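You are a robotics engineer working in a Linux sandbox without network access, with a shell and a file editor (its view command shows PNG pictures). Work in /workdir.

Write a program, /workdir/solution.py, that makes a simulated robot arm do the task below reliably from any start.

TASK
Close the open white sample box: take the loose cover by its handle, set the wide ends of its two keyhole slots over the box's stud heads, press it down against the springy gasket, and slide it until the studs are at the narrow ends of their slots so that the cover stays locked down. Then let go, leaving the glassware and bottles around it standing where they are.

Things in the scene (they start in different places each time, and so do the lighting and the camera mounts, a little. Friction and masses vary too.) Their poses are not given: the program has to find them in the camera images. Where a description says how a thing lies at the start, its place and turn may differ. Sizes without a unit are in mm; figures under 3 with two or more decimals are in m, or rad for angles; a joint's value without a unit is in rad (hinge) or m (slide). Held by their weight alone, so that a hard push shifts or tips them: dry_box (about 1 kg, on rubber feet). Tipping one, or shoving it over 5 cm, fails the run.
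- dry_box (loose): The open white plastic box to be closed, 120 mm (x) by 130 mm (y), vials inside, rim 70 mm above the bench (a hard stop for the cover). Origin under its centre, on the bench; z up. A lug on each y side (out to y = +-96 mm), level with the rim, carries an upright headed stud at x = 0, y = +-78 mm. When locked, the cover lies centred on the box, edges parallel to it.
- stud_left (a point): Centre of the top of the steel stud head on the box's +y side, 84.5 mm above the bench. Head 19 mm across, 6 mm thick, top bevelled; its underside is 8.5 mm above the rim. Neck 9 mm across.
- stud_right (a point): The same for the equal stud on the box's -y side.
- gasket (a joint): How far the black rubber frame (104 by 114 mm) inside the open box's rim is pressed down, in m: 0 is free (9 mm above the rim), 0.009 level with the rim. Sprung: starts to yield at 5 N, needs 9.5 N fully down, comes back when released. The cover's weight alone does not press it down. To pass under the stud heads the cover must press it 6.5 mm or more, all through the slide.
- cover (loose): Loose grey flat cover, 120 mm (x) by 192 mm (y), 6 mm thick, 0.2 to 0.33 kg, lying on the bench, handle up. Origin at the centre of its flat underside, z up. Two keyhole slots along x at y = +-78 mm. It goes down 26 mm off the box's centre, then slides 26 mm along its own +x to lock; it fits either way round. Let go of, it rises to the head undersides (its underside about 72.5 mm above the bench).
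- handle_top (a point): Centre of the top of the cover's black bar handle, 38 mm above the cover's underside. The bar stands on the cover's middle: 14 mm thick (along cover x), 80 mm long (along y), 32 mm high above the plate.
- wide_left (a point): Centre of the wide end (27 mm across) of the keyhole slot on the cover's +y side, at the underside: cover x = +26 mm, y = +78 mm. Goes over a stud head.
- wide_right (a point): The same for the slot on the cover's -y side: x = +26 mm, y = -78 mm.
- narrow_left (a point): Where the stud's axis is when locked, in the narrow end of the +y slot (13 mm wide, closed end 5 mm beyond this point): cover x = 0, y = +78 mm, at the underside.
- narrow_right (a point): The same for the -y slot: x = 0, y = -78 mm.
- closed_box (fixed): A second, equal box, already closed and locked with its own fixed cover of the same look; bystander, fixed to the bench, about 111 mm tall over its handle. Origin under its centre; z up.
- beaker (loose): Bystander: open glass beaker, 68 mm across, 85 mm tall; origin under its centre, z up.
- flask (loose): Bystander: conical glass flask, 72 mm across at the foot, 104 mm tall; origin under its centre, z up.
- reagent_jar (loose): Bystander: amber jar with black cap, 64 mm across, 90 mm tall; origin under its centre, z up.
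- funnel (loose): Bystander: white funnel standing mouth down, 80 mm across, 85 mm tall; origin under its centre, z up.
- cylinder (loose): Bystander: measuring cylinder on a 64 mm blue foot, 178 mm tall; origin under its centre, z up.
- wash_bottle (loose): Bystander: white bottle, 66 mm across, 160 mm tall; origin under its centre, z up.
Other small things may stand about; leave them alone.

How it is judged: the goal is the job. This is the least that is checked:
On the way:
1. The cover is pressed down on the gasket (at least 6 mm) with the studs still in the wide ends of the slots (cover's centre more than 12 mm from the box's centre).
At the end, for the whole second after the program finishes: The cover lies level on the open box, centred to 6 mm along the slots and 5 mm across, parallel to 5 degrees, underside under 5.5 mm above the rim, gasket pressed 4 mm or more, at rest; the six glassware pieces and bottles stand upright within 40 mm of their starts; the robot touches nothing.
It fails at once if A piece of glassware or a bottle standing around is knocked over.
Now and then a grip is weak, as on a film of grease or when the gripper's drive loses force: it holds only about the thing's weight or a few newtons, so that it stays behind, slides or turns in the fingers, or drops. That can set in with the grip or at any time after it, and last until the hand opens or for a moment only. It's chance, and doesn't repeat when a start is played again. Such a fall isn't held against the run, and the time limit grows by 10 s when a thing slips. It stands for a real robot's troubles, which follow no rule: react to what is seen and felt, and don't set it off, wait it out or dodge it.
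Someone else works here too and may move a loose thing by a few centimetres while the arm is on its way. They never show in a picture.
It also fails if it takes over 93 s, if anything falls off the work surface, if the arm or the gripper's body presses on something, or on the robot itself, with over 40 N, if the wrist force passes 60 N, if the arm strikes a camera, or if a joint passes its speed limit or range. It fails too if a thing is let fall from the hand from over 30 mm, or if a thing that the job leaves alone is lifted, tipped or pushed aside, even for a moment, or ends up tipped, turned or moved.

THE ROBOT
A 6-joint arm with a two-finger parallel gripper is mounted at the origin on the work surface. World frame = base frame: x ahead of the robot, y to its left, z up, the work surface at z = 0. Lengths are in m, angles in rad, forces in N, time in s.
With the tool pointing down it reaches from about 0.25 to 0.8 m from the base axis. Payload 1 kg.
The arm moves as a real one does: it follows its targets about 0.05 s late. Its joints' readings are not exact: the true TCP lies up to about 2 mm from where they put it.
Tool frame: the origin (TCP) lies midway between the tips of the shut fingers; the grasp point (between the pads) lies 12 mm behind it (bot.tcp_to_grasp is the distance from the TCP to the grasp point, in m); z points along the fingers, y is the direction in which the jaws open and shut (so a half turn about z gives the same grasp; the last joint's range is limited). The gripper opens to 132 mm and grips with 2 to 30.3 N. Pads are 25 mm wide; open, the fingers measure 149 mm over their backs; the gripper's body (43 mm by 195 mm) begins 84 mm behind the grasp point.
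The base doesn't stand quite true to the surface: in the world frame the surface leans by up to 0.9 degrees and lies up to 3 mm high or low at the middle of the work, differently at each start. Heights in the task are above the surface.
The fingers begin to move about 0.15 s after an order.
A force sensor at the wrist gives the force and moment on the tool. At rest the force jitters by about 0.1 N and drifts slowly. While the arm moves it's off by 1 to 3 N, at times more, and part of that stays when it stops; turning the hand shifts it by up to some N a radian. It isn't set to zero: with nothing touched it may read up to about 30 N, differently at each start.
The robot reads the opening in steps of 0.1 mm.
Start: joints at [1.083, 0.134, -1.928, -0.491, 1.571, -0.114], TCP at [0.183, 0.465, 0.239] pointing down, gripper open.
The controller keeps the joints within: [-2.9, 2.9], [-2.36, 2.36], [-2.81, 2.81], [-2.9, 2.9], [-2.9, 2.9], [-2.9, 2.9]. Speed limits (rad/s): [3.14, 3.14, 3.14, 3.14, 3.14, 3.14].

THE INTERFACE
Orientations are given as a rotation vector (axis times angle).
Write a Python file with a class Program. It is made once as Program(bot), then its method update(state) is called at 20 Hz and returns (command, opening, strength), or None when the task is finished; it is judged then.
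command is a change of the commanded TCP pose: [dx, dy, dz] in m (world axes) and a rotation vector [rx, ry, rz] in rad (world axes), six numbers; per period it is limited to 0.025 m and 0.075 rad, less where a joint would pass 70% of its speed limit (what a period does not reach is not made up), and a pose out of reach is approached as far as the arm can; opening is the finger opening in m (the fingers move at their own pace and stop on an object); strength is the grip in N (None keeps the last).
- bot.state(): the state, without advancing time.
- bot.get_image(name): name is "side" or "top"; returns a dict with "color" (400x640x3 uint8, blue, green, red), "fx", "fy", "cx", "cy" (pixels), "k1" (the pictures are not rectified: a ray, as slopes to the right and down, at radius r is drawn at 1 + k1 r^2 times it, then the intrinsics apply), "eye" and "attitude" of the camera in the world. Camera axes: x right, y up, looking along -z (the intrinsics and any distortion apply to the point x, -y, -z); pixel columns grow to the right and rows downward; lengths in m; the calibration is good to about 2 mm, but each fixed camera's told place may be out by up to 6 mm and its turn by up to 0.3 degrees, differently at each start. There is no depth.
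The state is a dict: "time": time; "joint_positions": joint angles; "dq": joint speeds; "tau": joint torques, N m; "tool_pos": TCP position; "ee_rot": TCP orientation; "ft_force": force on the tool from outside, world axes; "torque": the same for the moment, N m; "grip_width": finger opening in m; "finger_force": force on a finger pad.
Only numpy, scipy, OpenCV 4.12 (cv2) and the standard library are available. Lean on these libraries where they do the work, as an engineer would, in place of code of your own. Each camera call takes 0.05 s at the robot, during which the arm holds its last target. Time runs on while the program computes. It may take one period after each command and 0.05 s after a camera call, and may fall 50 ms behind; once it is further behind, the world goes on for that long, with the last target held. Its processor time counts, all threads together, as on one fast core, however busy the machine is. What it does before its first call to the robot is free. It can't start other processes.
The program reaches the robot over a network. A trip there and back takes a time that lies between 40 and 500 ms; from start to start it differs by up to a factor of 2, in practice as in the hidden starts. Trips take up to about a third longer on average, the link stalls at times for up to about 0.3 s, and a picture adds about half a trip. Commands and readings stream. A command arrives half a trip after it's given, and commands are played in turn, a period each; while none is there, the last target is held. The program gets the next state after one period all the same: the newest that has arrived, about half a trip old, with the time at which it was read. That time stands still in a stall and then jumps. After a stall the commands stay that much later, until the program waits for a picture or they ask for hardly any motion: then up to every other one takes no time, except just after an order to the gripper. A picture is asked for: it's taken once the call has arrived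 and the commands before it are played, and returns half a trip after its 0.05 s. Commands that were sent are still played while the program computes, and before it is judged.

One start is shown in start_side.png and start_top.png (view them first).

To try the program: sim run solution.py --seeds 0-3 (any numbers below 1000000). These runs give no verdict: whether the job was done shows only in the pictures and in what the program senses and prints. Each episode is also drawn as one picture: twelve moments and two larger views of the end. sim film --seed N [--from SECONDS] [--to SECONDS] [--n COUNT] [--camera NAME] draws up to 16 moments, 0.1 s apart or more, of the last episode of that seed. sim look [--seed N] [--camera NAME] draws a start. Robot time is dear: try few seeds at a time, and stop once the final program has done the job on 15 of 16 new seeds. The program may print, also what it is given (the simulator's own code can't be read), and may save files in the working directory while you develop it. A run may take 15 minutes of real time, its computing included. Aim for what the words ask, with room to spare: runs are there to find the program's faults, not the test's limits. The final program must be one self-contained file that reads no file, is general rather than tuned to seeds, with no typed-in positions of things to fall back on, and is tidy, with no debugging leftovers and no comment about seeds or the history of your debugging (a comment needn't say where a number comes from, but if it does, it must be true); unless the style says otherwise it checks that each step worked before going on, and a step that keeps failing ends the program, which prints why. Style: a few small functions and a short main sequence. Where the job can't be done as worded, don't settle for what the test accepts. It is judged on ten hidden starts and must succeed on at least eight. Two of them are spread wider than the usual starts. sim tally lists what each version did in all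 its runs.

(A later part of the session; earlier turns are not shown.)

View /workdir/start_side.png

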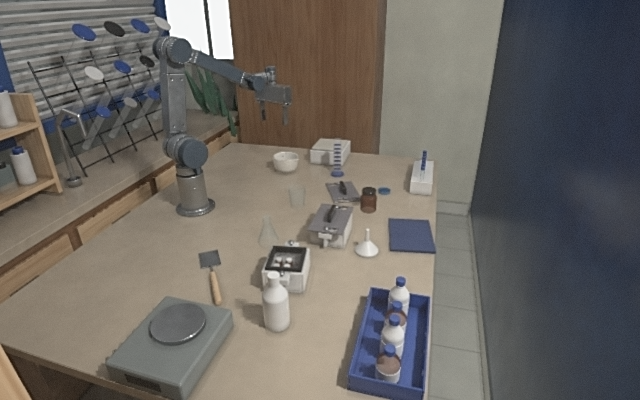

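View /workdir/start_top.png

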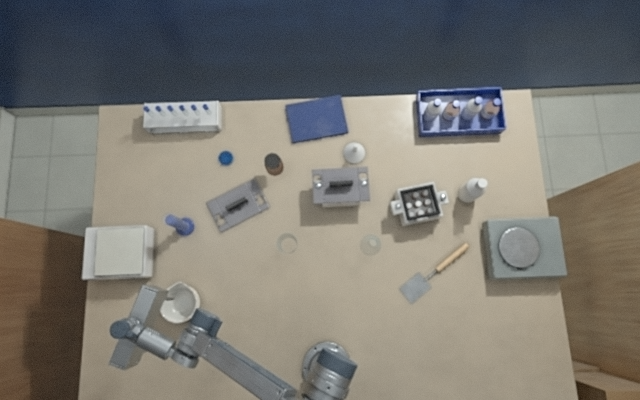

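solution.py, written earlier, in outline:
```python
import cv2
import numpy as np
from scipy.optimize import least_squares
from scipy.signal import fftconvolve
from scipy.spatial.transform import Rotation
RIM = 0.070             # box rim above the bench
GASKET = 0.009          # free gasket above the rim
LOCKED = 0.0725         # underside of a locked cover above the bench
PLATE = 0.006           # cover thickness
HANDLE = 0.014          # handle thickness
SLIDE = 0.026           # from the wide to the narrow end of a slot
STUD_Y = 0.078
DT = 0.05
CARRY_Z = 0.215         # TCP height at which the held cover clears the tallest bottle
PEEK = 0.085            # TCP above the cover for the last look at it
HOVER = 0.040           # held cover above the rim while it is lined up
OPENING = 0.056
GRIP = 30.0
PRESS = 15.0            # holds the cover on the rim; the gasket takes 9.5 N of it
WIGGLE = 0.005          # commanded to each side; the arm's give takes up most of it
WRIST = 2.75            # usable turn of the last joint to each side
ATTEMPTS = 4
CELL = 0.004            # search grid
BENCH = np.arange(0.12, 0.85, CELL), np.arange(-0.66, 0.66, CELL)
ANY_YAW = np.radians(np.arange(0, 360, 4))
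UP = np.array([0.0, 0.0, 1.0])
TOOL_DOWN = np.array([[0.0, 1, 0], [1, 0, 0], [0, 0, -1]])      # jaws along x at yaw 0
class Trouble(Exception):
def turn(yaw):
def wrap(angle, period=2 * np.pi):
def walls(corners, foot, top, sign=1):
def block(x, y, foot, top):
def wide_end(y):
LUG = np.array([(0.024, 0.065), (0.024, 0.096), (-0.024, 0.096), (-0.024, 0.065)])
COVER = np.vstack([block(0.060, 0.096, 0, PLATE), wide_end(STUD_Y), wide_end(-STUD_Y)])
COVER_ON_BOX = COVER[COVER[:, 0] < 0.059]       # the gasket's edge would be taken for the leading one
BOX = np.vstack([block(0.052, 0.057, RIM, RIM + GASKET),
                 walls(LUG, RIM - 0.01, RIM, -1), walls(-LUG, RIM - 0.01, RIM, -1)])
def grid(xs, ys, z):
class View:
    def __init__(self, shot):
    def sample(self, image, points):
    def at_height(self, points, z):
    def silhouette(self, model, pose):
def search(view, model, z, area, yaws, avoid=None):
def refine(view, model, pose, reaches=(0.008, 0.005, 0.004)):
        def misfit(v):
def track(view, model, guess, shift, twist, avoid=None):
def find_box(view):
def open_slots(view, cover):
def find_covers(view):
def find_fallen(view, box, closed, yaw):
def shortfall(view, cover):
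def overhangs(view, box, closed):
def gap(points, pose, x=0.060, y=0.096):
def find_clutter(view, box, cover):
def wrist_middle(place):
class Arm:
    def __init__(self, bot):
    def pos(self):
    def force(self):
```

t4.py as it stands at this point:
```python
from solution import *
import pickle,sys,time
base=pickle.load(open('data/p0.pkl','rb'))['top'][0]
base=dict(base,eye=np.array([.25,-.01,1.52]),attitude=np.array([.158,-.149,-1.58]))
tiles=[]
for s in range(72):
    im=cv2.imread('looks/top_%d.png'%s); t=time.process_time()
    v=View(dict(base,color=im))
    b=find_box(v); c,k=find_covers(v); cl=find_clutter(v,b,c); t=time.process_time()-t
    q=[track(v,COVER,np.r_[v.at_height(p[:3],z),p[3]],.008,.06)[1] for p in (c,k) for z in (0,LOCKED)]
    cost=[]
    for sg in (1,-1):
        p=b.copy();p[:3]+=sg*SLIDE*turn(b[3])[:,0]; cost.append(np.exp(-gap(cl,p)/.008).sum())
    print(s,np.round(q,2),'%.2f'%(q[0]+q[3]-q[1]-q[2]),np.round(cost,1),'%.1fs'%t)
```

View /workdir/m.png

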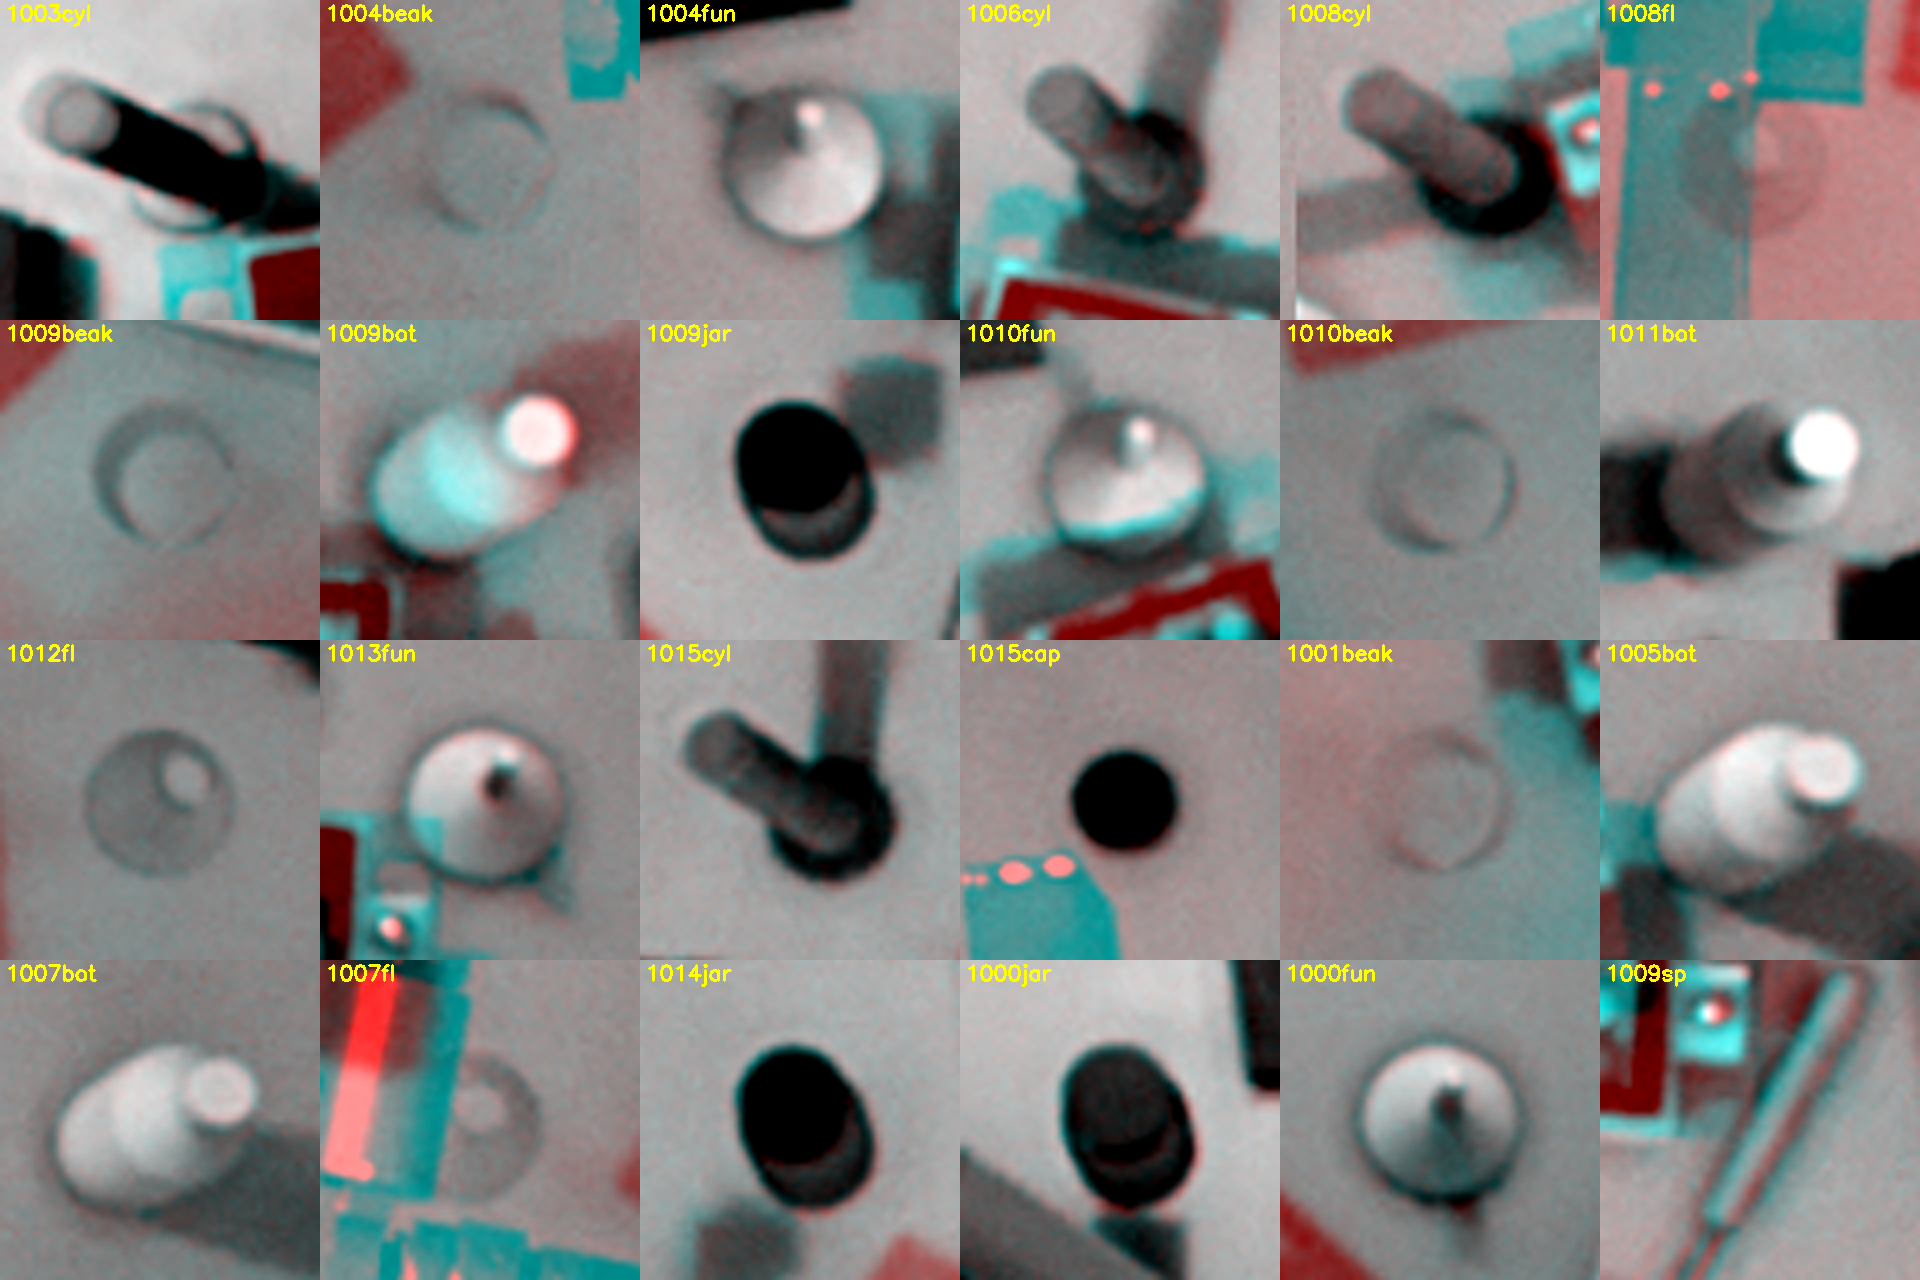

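```bash
cd /workdir; python3 - <<'E'
import subprocess,cv2,numpy as np,re
rows=[]
for s in range(1000,1016):
    o=subprocess.run(f'sim film --seed {s} --from 0 --to 21 --n 16 --camera top',shell=True,capture_output=True,text=True).stdout
    p=re.search(r'/\S+png',o).group(0); im=cv2.imread(p); cv2.imwrite(f'looks/f_{s}.png',im)
print(o,im.shape)
E
```

View /workdir/looks/f_1015.png

```text
picture: /workdir/pics/part_15_1015.png
 (900, 1200, 3)
```

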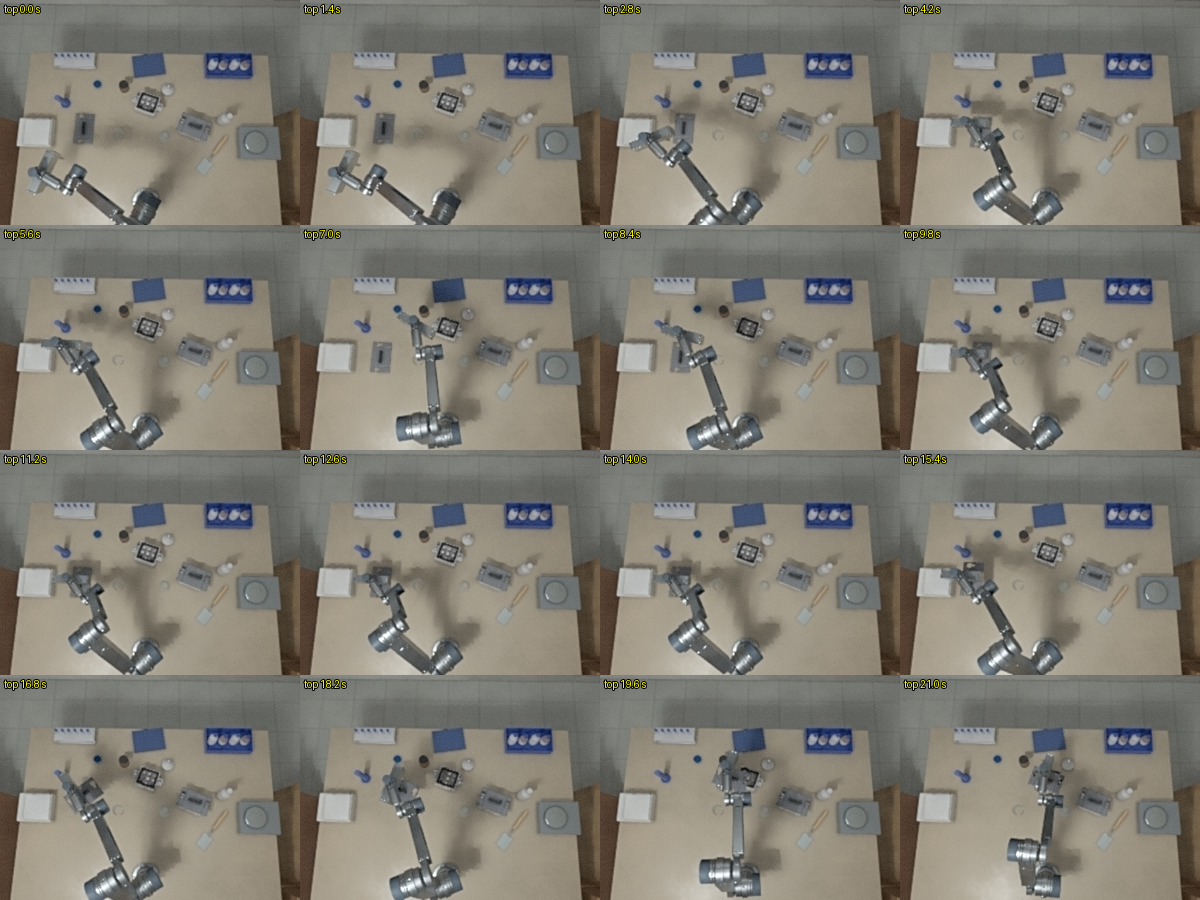

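```bash
cd /workdir; sim tally; for s in $(seq 1000 1015); do sim look --seed $s --camera side >/dev/null; mv $(ls -t pics/look*.png|head -1) looks/side_$s.png; done; python3 - <<'E'
import cv2,glob,numpy as np
T=[]
for s in range(1000,1016):
    im=cv2.imread(glob.glob('pics/film_*_%d.png'%s)[0]); e=im[675:,600:]
    a0=cv2.imread('looks/side_%d.png'%s)
    sift=cv2.SIFT_create(); k1,d1=sift.detectAndCompute(a0,None);k2,d2=sift.detectAndCompute(e,None)
    m=[x for x,y in cv2.BFMatcher().knnMatch(d1,d2,2) if x.distance<.75*y.distance]
    H,_=cv2.findHomography(np.float32([k1[x.queryIdx].pt for x in m]),np.float32([k2[x.trainIdx].pt for x in m]),cv2.RANSAC,1.0)
    a=cv2.warpPerspective(a0,H,(600,e.shape[0]))
    def g(x):
        x=np.log(cv2.cvtColor(x,6).astype(np.float32)+10); return np.clip(128+500*(cv2.GaussianBlur(x,(0,0),.7)-cv2.GaussianBlur(x,(0,0),4)),0,255).astype(np.uint8)
    t=np.dstack([g(a),g(a),g(e)])[165:345,185:385]
    t=cv2.resize(t,None,fx=2.45,fy=2.45,interpolation=cv2.INTER_CUBIC);cv2.putText(t,str(s),(5,20),0,.7,(0,255,255),2);T.append(t)
cv2.imwrite('z.png',np.vstack([np.hstack(T[i:i+4]) for i in range(0,16,4)]))
E
```

View /workdir/z.png

```text
version 1, probe.py: 2 runs, on seeds 0-1; peak wrist force 0 N, highest fall 0 mm, largest shift of a thing to be left alone 0 mm
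version 2, probe.py: 2 runs, on seeds 0-1; peak wrist force 25 N, highest fall 0 mm, largest shift of a thing to be left alone 2 mm
version 3, run.py: 4 runs, on seeds 0-3; peak wrist force 60 N, highest fall 0 mm, largest shift of a thing to be left alone 0 mm
version 4, run.py: 6 runs, on seeds 1-6; peak wrist force 33 N, highest fall 5 mm, largest shift of a thing to be left alone 0 mm
version 5, run.py: 8 runs, on seeds 7-14; peak wrist force 31 N, highest fall 0 mm, largest shift of a thing to be left alone 0 mm
version 6, run.py: 7 runs, on seeds 7-13; peak wrist force 27 N, highest fall 0 mm, largest shift of a thing to be left alone 0 mm
version 7, run.py: 6 runs, on seeds 7-12; peak wrist force 28 N, highest fall 0 mm, largest shift of a thing to be left alone 0 mm
version 8, run.py: 3 runs, on seeds 8-10; peak wrist force 25 N, highest fall 6 mm, largest shift of a thing to be left alone 0 mm
version 9, run.py: 5 runs, on seeds 9,55-58; peak wrist force 26 N, highest fall 4 mm, largest shift of a thing to be left alone 0 mm
version 10, solution.py as it stands: 16 runs, on seeds 1000-1015; peak wrist force 38 N, highest fall 0 mm, largest shift of a thing to be left alone 6 mm
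```

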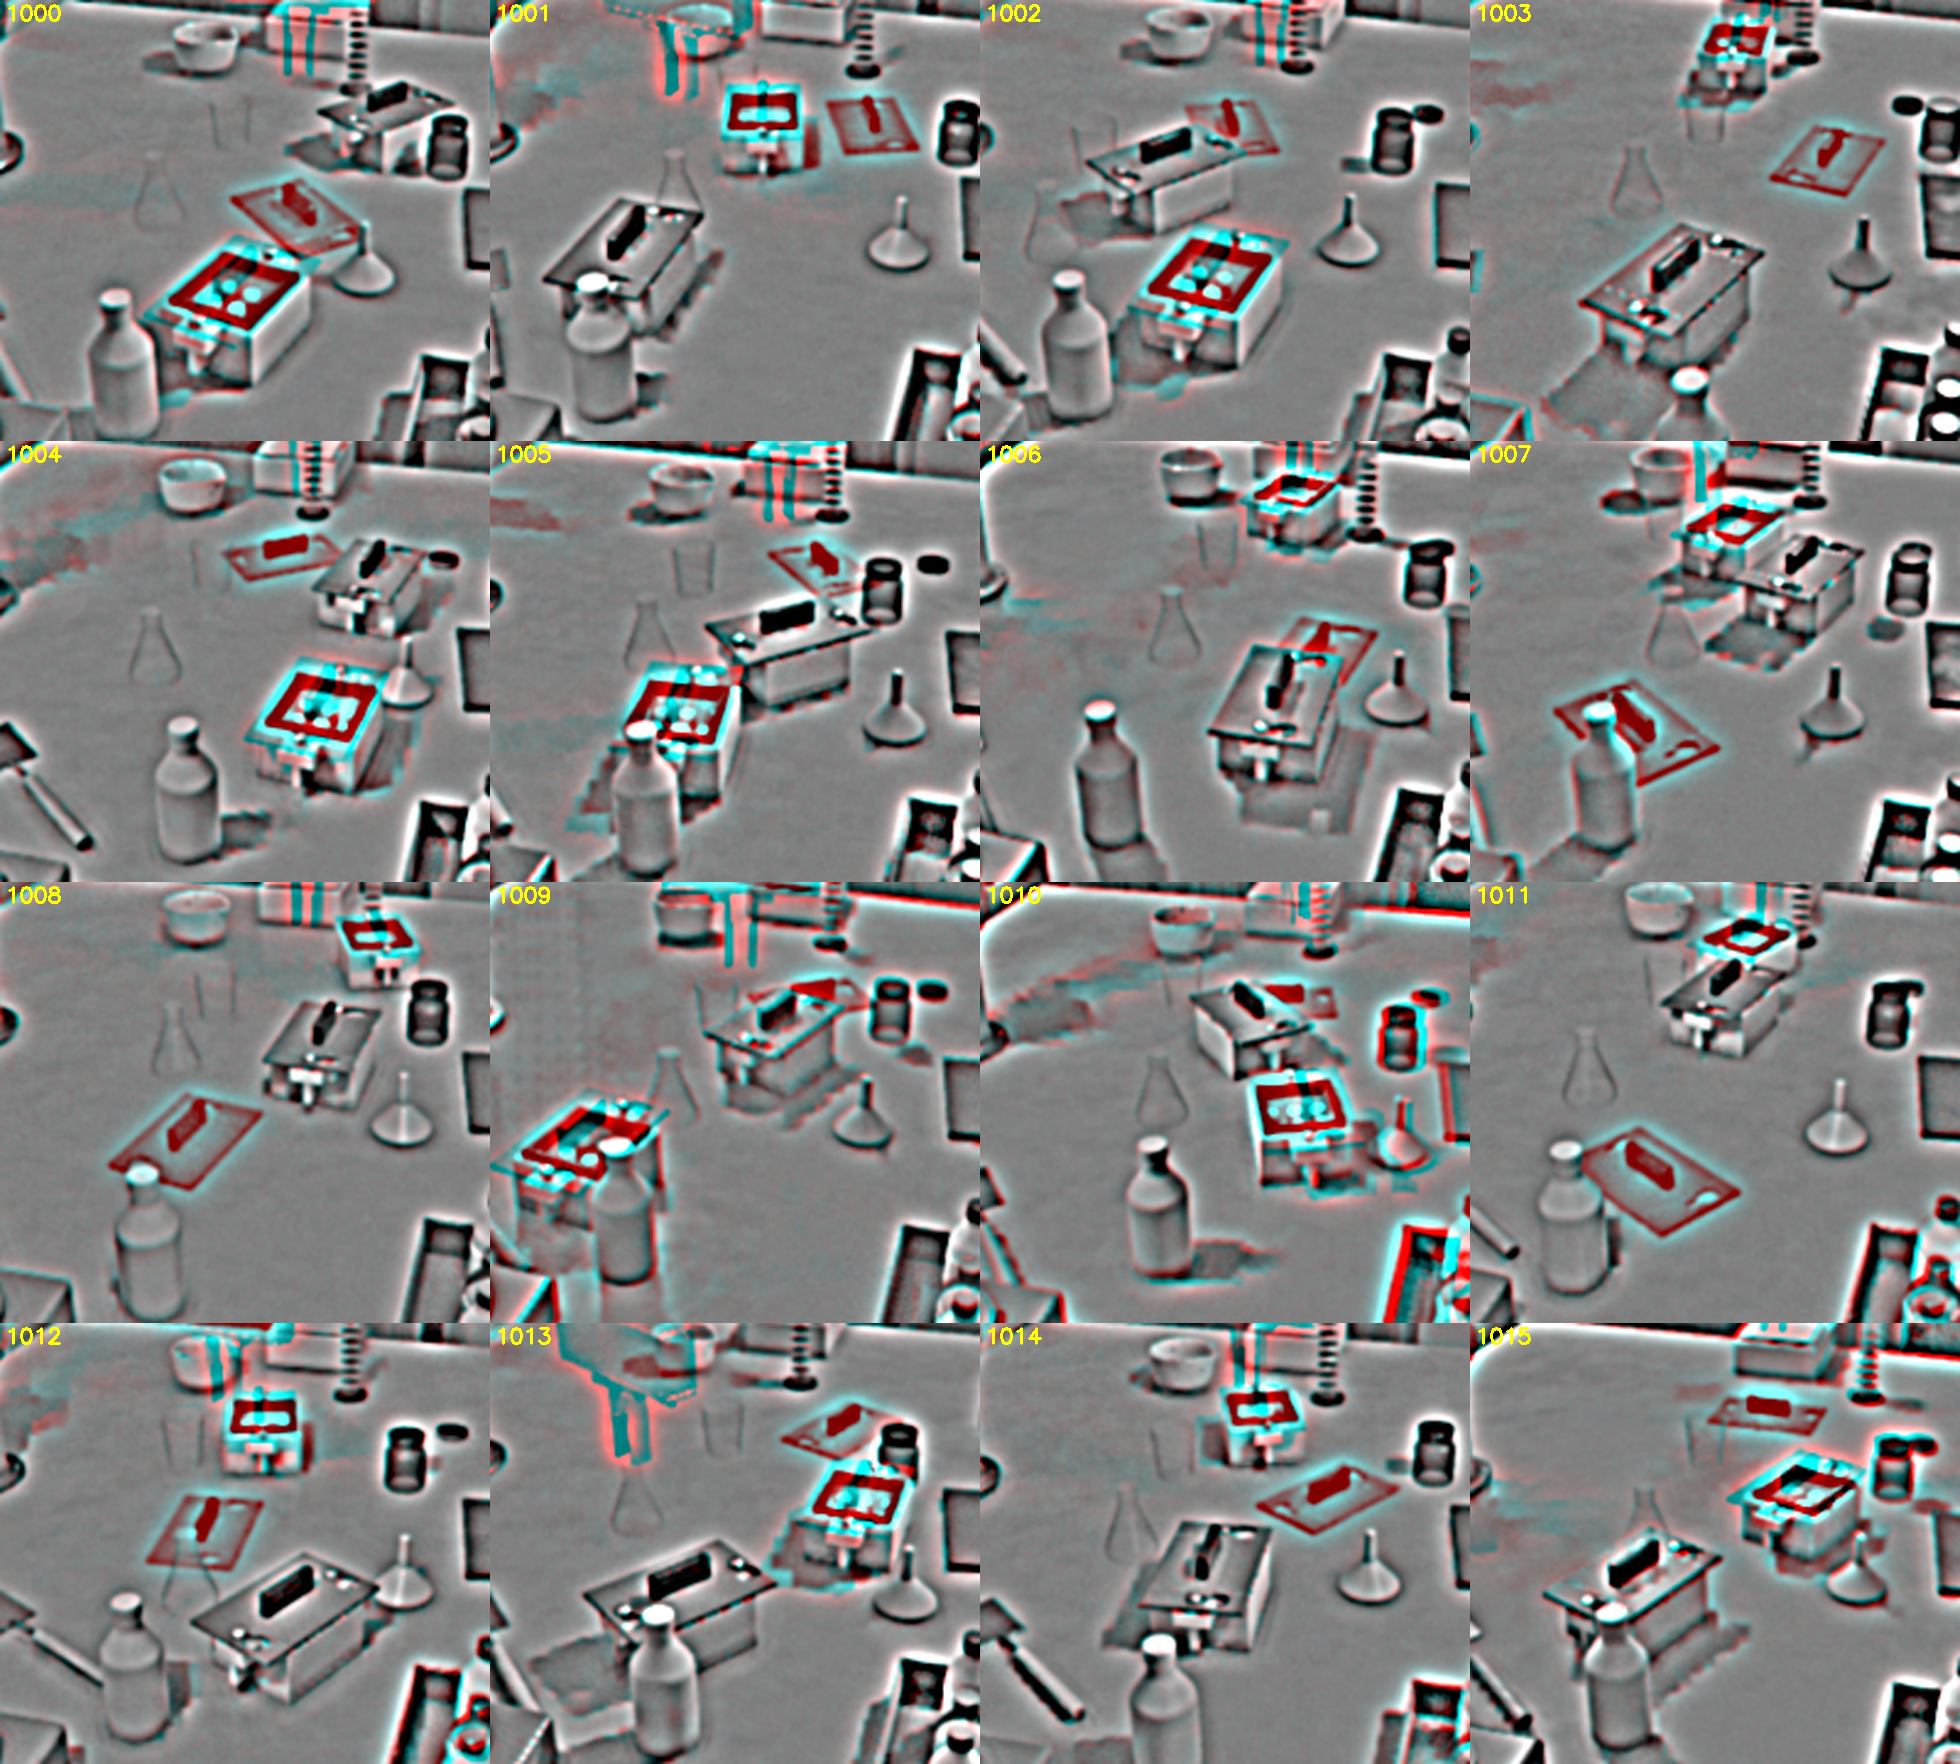

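```bash
cd /workdir; sim film --seed 1006 --from 30 --to 41 --n 2 --camera side; python3 - <<'E'
import subprocess,cv2,numpy as np,re
rows=[]
for s,t0,t1,cam,box in ((1006,27,42,'side',(135,55,195,115)),(1003,30,45,'side',(135,55,195,115)),(1008,30,45,'side',(135,55,195,115)),(1009,24,39,'side',(90,100,170,180))):
    o=subprocess.run(f'sim film --seed {s} --from {t0} --to {t1} --n 16 --camera {cam}',shell=True,capture_output=True,text=True).stdout
    im=cv2.imread(re.search(r'/\S+png',o).group(0))
    T=[cv2.resize(im[r*225+box[1]:r*225+box[3],c*300+box[0]:c*300+box[2]],(240,240),interpolation=cv2.INTER_CUBIC) for r in range(4) for c in range(4)]
    rows+=[np.hstack(T[:8]),np.hstack(T[8:])]
cv2.imwrite('z.png',np.vstack(rows))
E
cat > t7.py <<'E'
import pickle,cv2,numpy as np
from solution import *
base=pickle.load(open('data/p0.pkl','rb'))['top'][0]
base=dict(base,eye=np.array([.25,-.01,1.52]),attitude=np.array([.158,-.149,-1.58]))
T=[]
for s in (1000,1003,1005,1006,1008,1009,1010,1011):
    v=View(dict(base,color=cv2.imread('looks/top_%d.png'%s)));b=find_box(v);c,k=find_covers(v);cl=find_clutter(v,b,c)
    b[3]=wrap(b[3],np.pi)
    print(s,[round(np.exp(-gap(cl,entry_pose(b,y))/.008).sum(),1) for y in (b[3],b[3]+np.pi)],'(entry on -x side, +x side)')
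    for z in (.075,.176):
        im=v.sample(v.shot['color'],grid(np.arange(-.18,.18,.001),np.arange(-.18,.18,.001),z)@turn(b[3]).T+b[:3])
        cv2.rectangle(im,*(((84,94),(276,266)) if z<.1 else ((159,56),(201,304))),(0,0,255));cv2.putText(im,'%d z%.3f'%(s,z),(3,15),0,.5,(0,0,0));T.append(im)
cv2.imwrite('m.png',np.vstack([np.hstack(T[i:i+4]) for i in range(0,16,4)]))
E
python3 t7.py
```

View /workdir/z.png

View /workdir/m.png

```text
picture: /workdir/pics/part_16_1006.png
1000 [np.float64(0.2), np.float64(0.2)] (entry on -x side, +x side)
1003 [np.float64(1.6), np.float64(115.4)] (entry on -x side, +x side)
1005 [np.float64(1.4), np.float64(2.9)] (entry on -x side, +x side)
1006 [np.float64(0.2), np.float64(71.1)] (entry on -x side, +x side)
1008 [np.float64(10.6), np.float64(10.6)] (entry on -x side, +x side)
1009 [np.float64(69.6), np.float64(83.1)] (entry on -x side, +x side)
1010 [np.float64(0.1), np.float64(51.7)] (entry on -x side, +x side)
1011 [np.float64(7.9), np.float64(42.0)] (entry on -x side, +x side)
```

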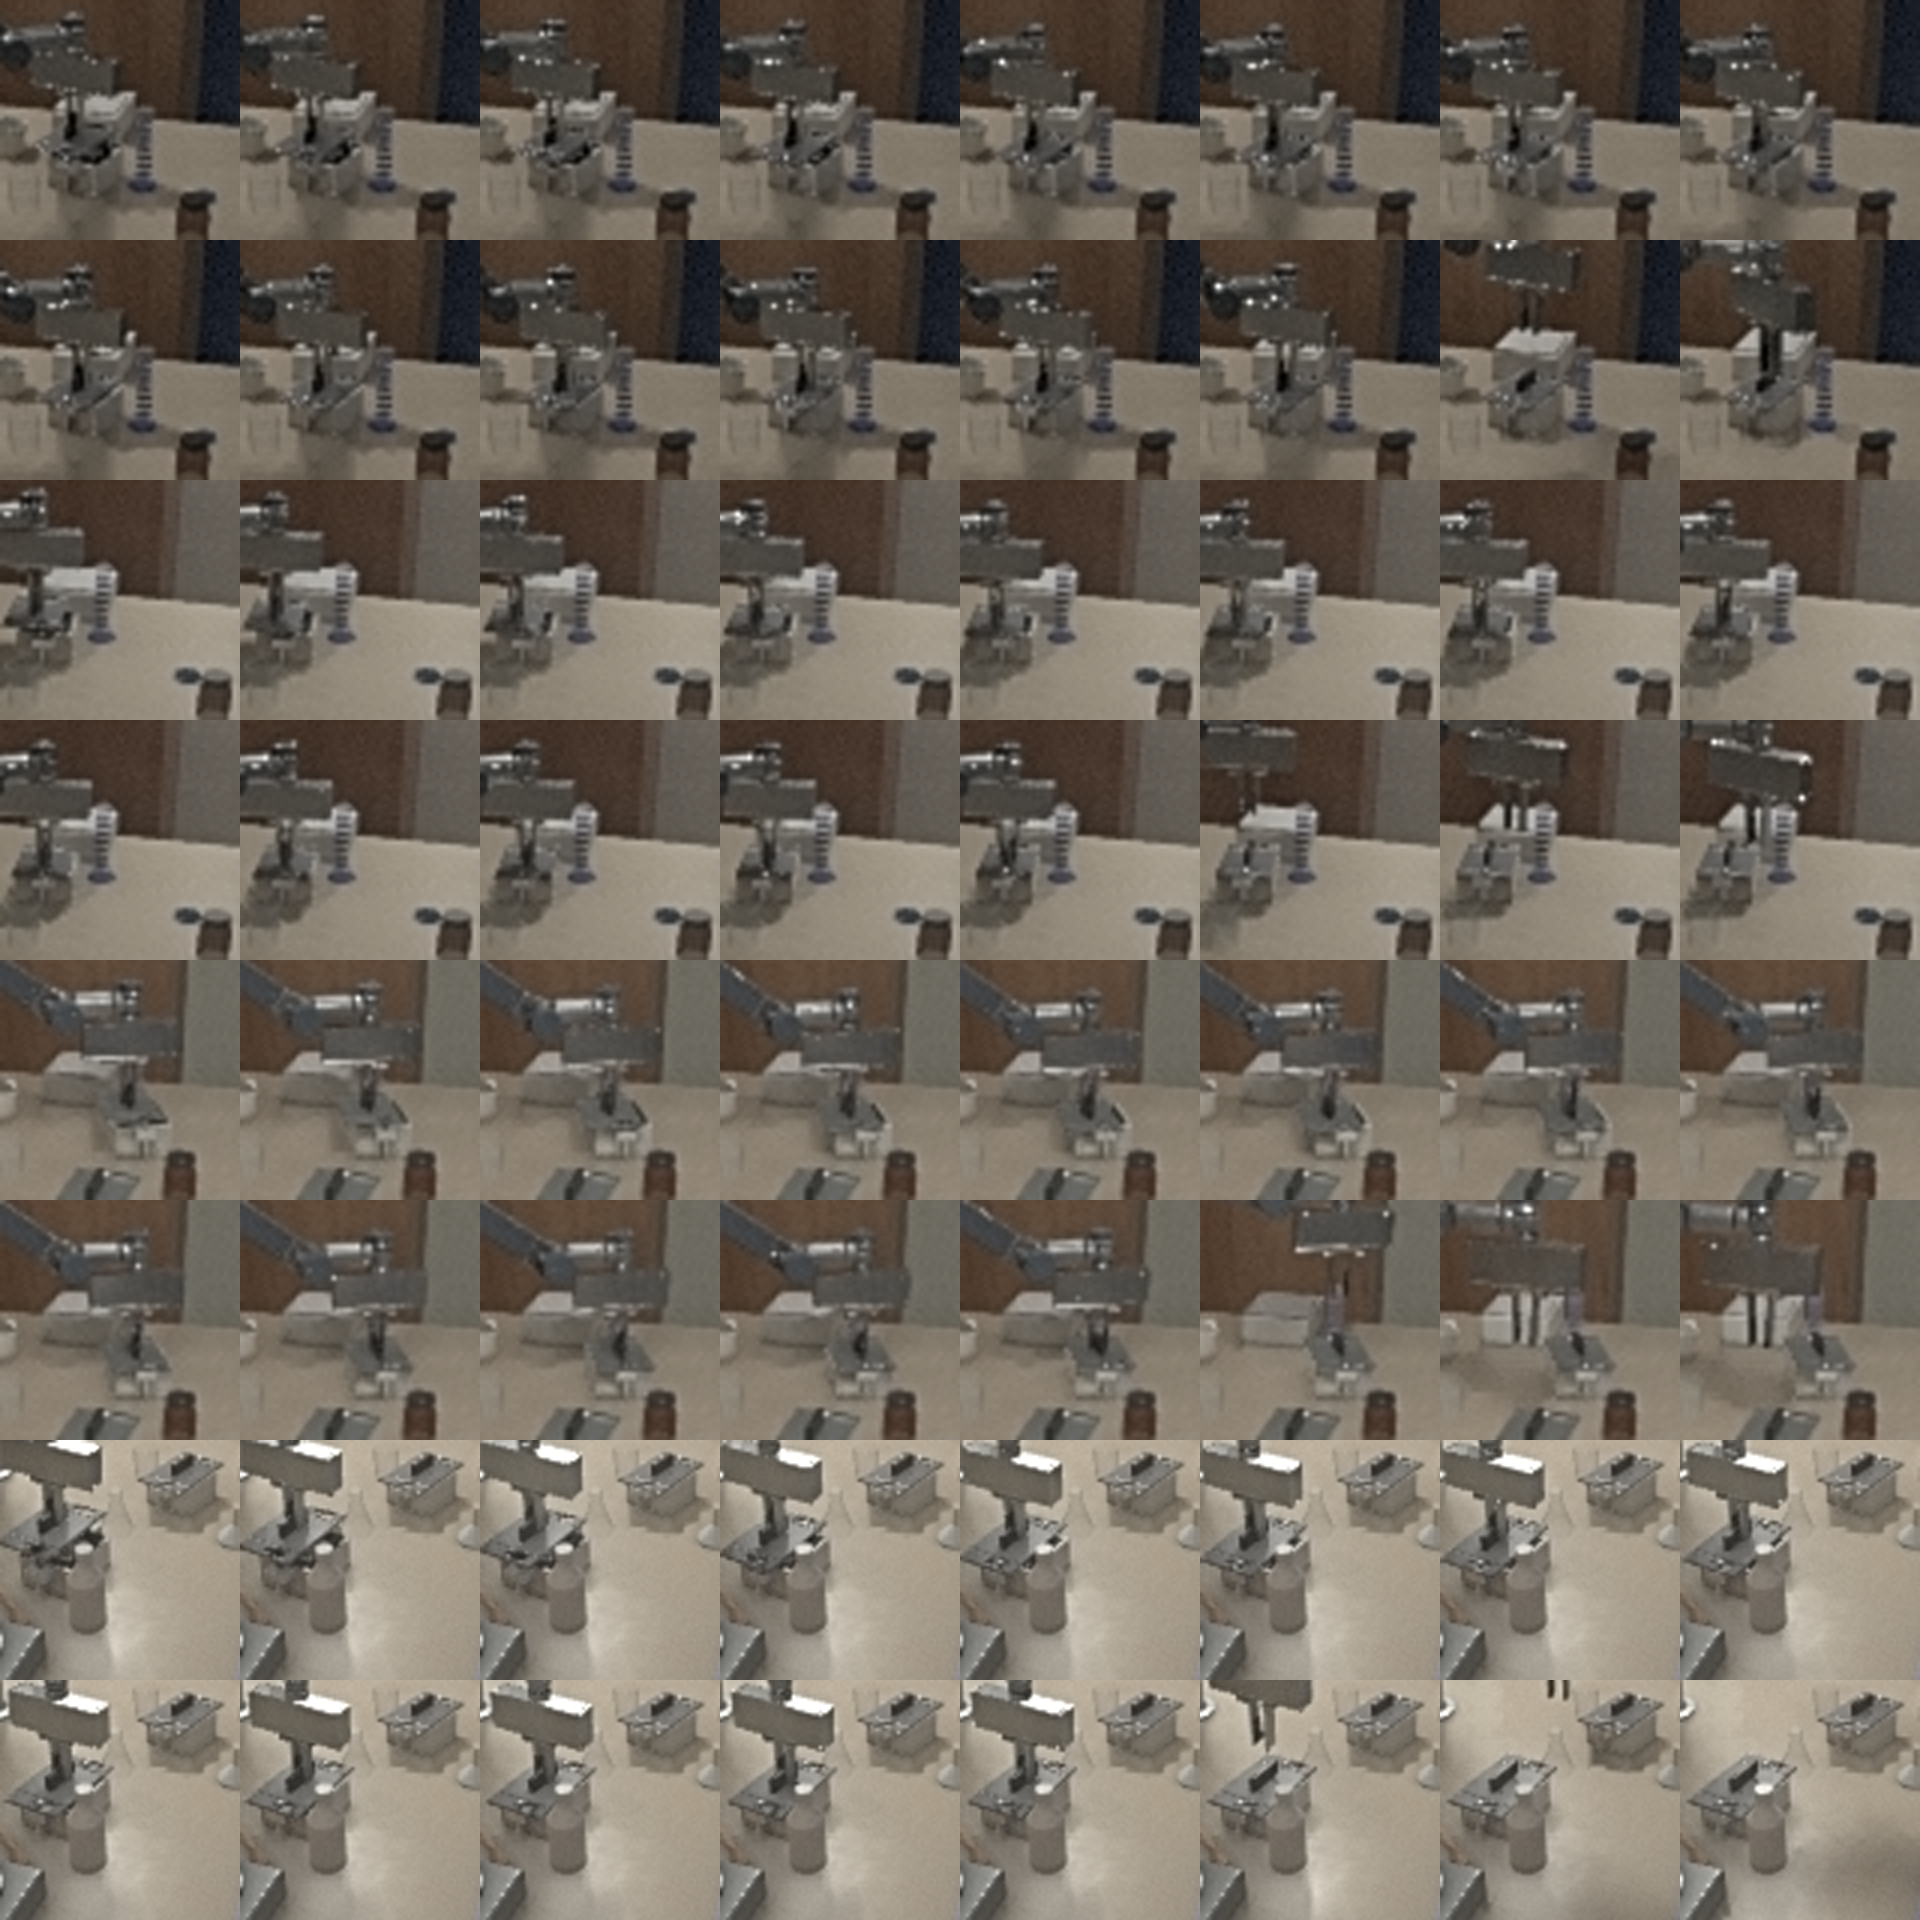

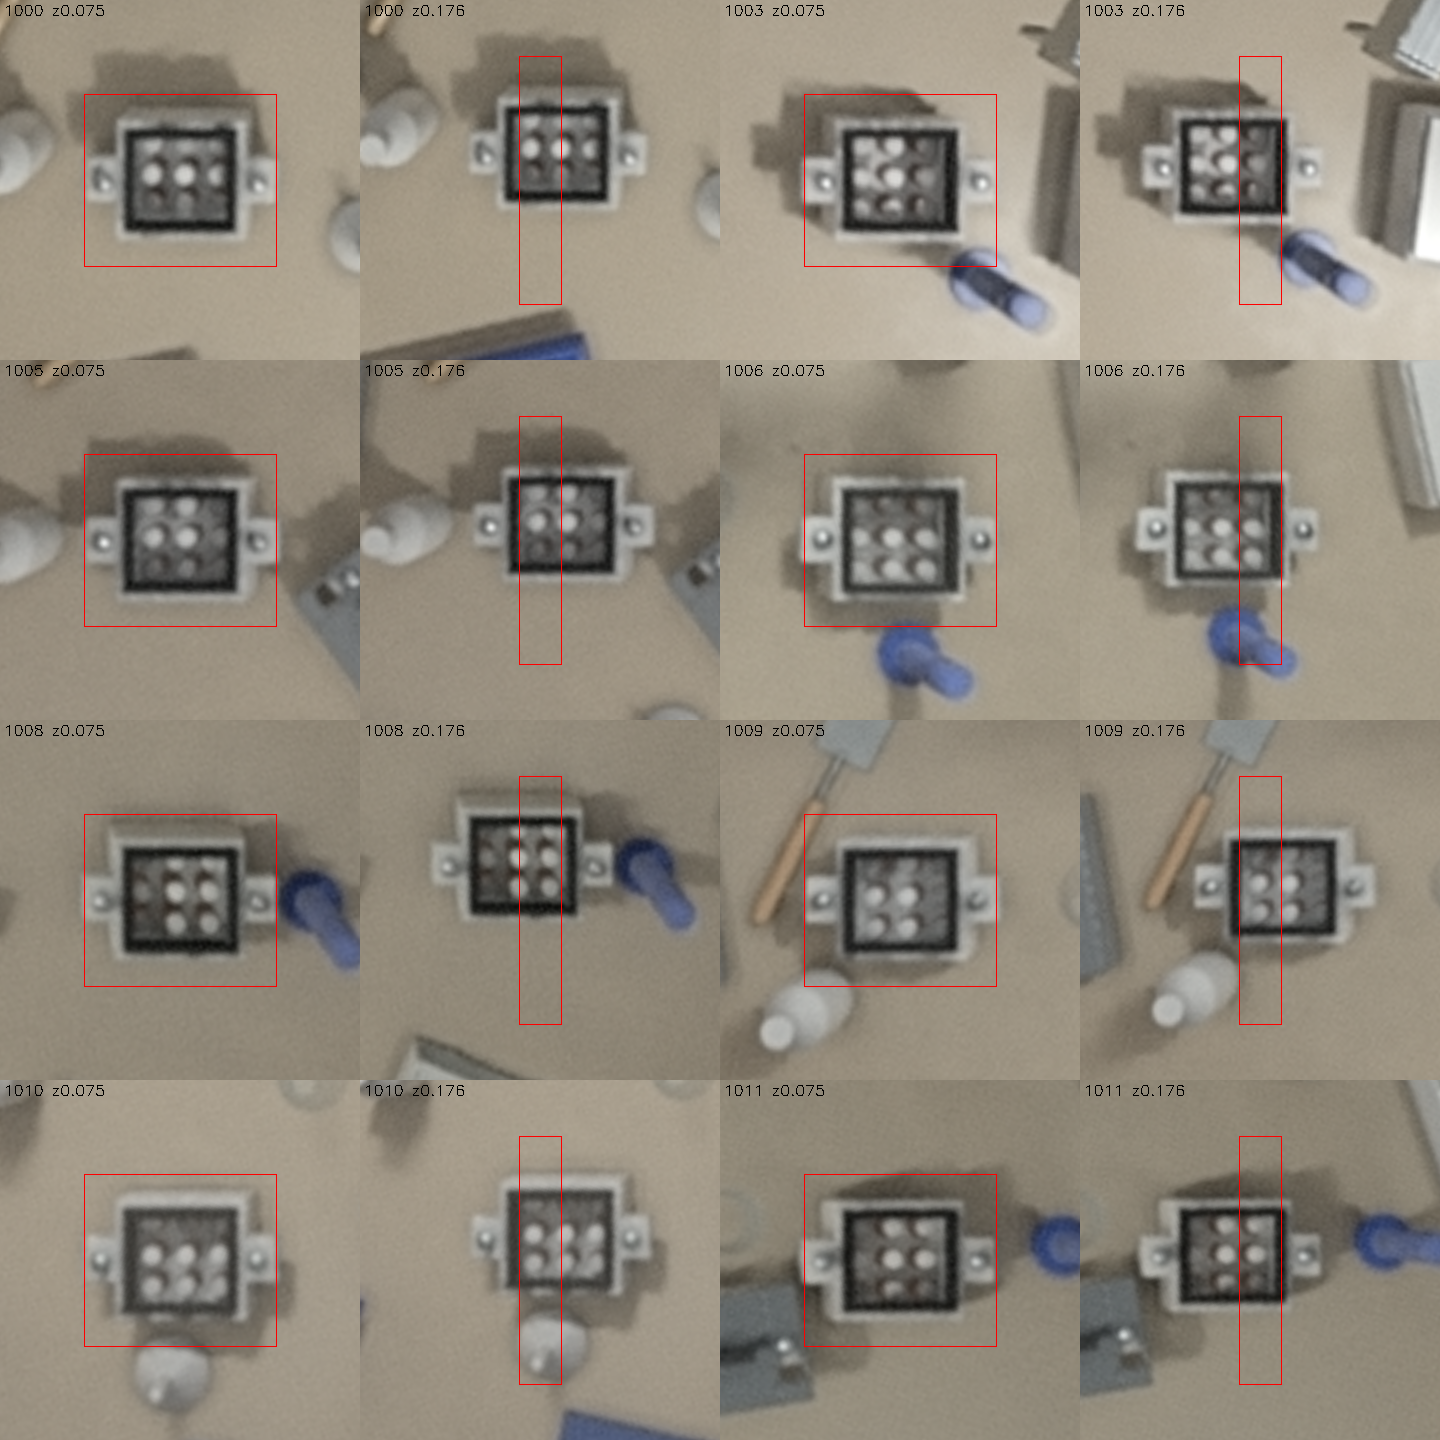

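```bash
cd /workdir; for s in 1009 1006 1010; do (cat src.py dev.py; echo "# $s") > run.py; sim run run.py --seeds $s | grep "seed .*ran\|peaks\|pkl\|final\|held\|press\|pull"; sim tally | grep "^version" | tail -1; done
```

```text
seed 1009: ran (40.89 s, 2.21 s of it while the program computed)
  peaks (forces smoothed over 0.04 s; joint_speed as a share of its limit): {'wrist_N': 30.61, 'joint_speed': 0.3}; upsets: ['cover was moved 32 mm at 4.1 s']
    data/5186.pkl
    19.9 held [-0.0024 -0.0112] -0.016 0.5385
    22.4 held [-0.0024 -0.0133] -0.2782 0.4505
    29.1 press 0.0106 -0.0062
    39.4 final [0.0012 0.0008 0.0725] -0.0336 0.8209
version 11, run.py: 1 runs, on seeds 1009; peak wrist force 31 N, highest fall 0 mm, largest shift of a thing to be left alone 0 mm
seed 1006: ran (47.75 s, 5.69 s of it while the program computed)
  peaks (forces smoothed over 0.04 s; joint_speed as a share of its limit): {'wrist_N': 24.93, 'joint_speed': 0.27}; upsets: ['cover was moved 27 mm at 9.2 s']
    data/20d8.pkl
    21.9 pull [-0.002   0.0098  0.    ]
    25.1 held [0.0001 0.0004] -0.0202 0.7308
    27.9 held [0.0002 0.0001] -1.1481 0.2582
    35.4 press 0.0095 0.0031
    46.3 final [0.0028 0.0017 0.0725] 0.1654 0.7388
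version 12, run.py: 1 runs, on seeds 1006; peak wrist force 25 N, highest fall 0 mm, largest shift of a thing to be left alone 0 mm
seed 1010: ran (39.18 s, 1.58 s of it while the program computed)
  peaks (forces smoothed over 0.04 s; joint_speed as a share of its limit): {'wrist_N': 23.21, 'joint_speed': 0.32}
    data/94c7.pkl
    17.9 held [-0.0009 -0.0052] -0.1838 0.6154
    20.6 held [-0.0009 -0.0065] -0.6839 0.511
    26.8 press 0.0097 -0.0011
    37.8 final [ 0.0026 -0.0017  0.0725] -0.5637 0.597
version 13, run.py: 1 runs, on seeds 1010; peak wrist force 23 N, highest fall 0 mm, largest shift of a thing to be left alone 0 mm
```

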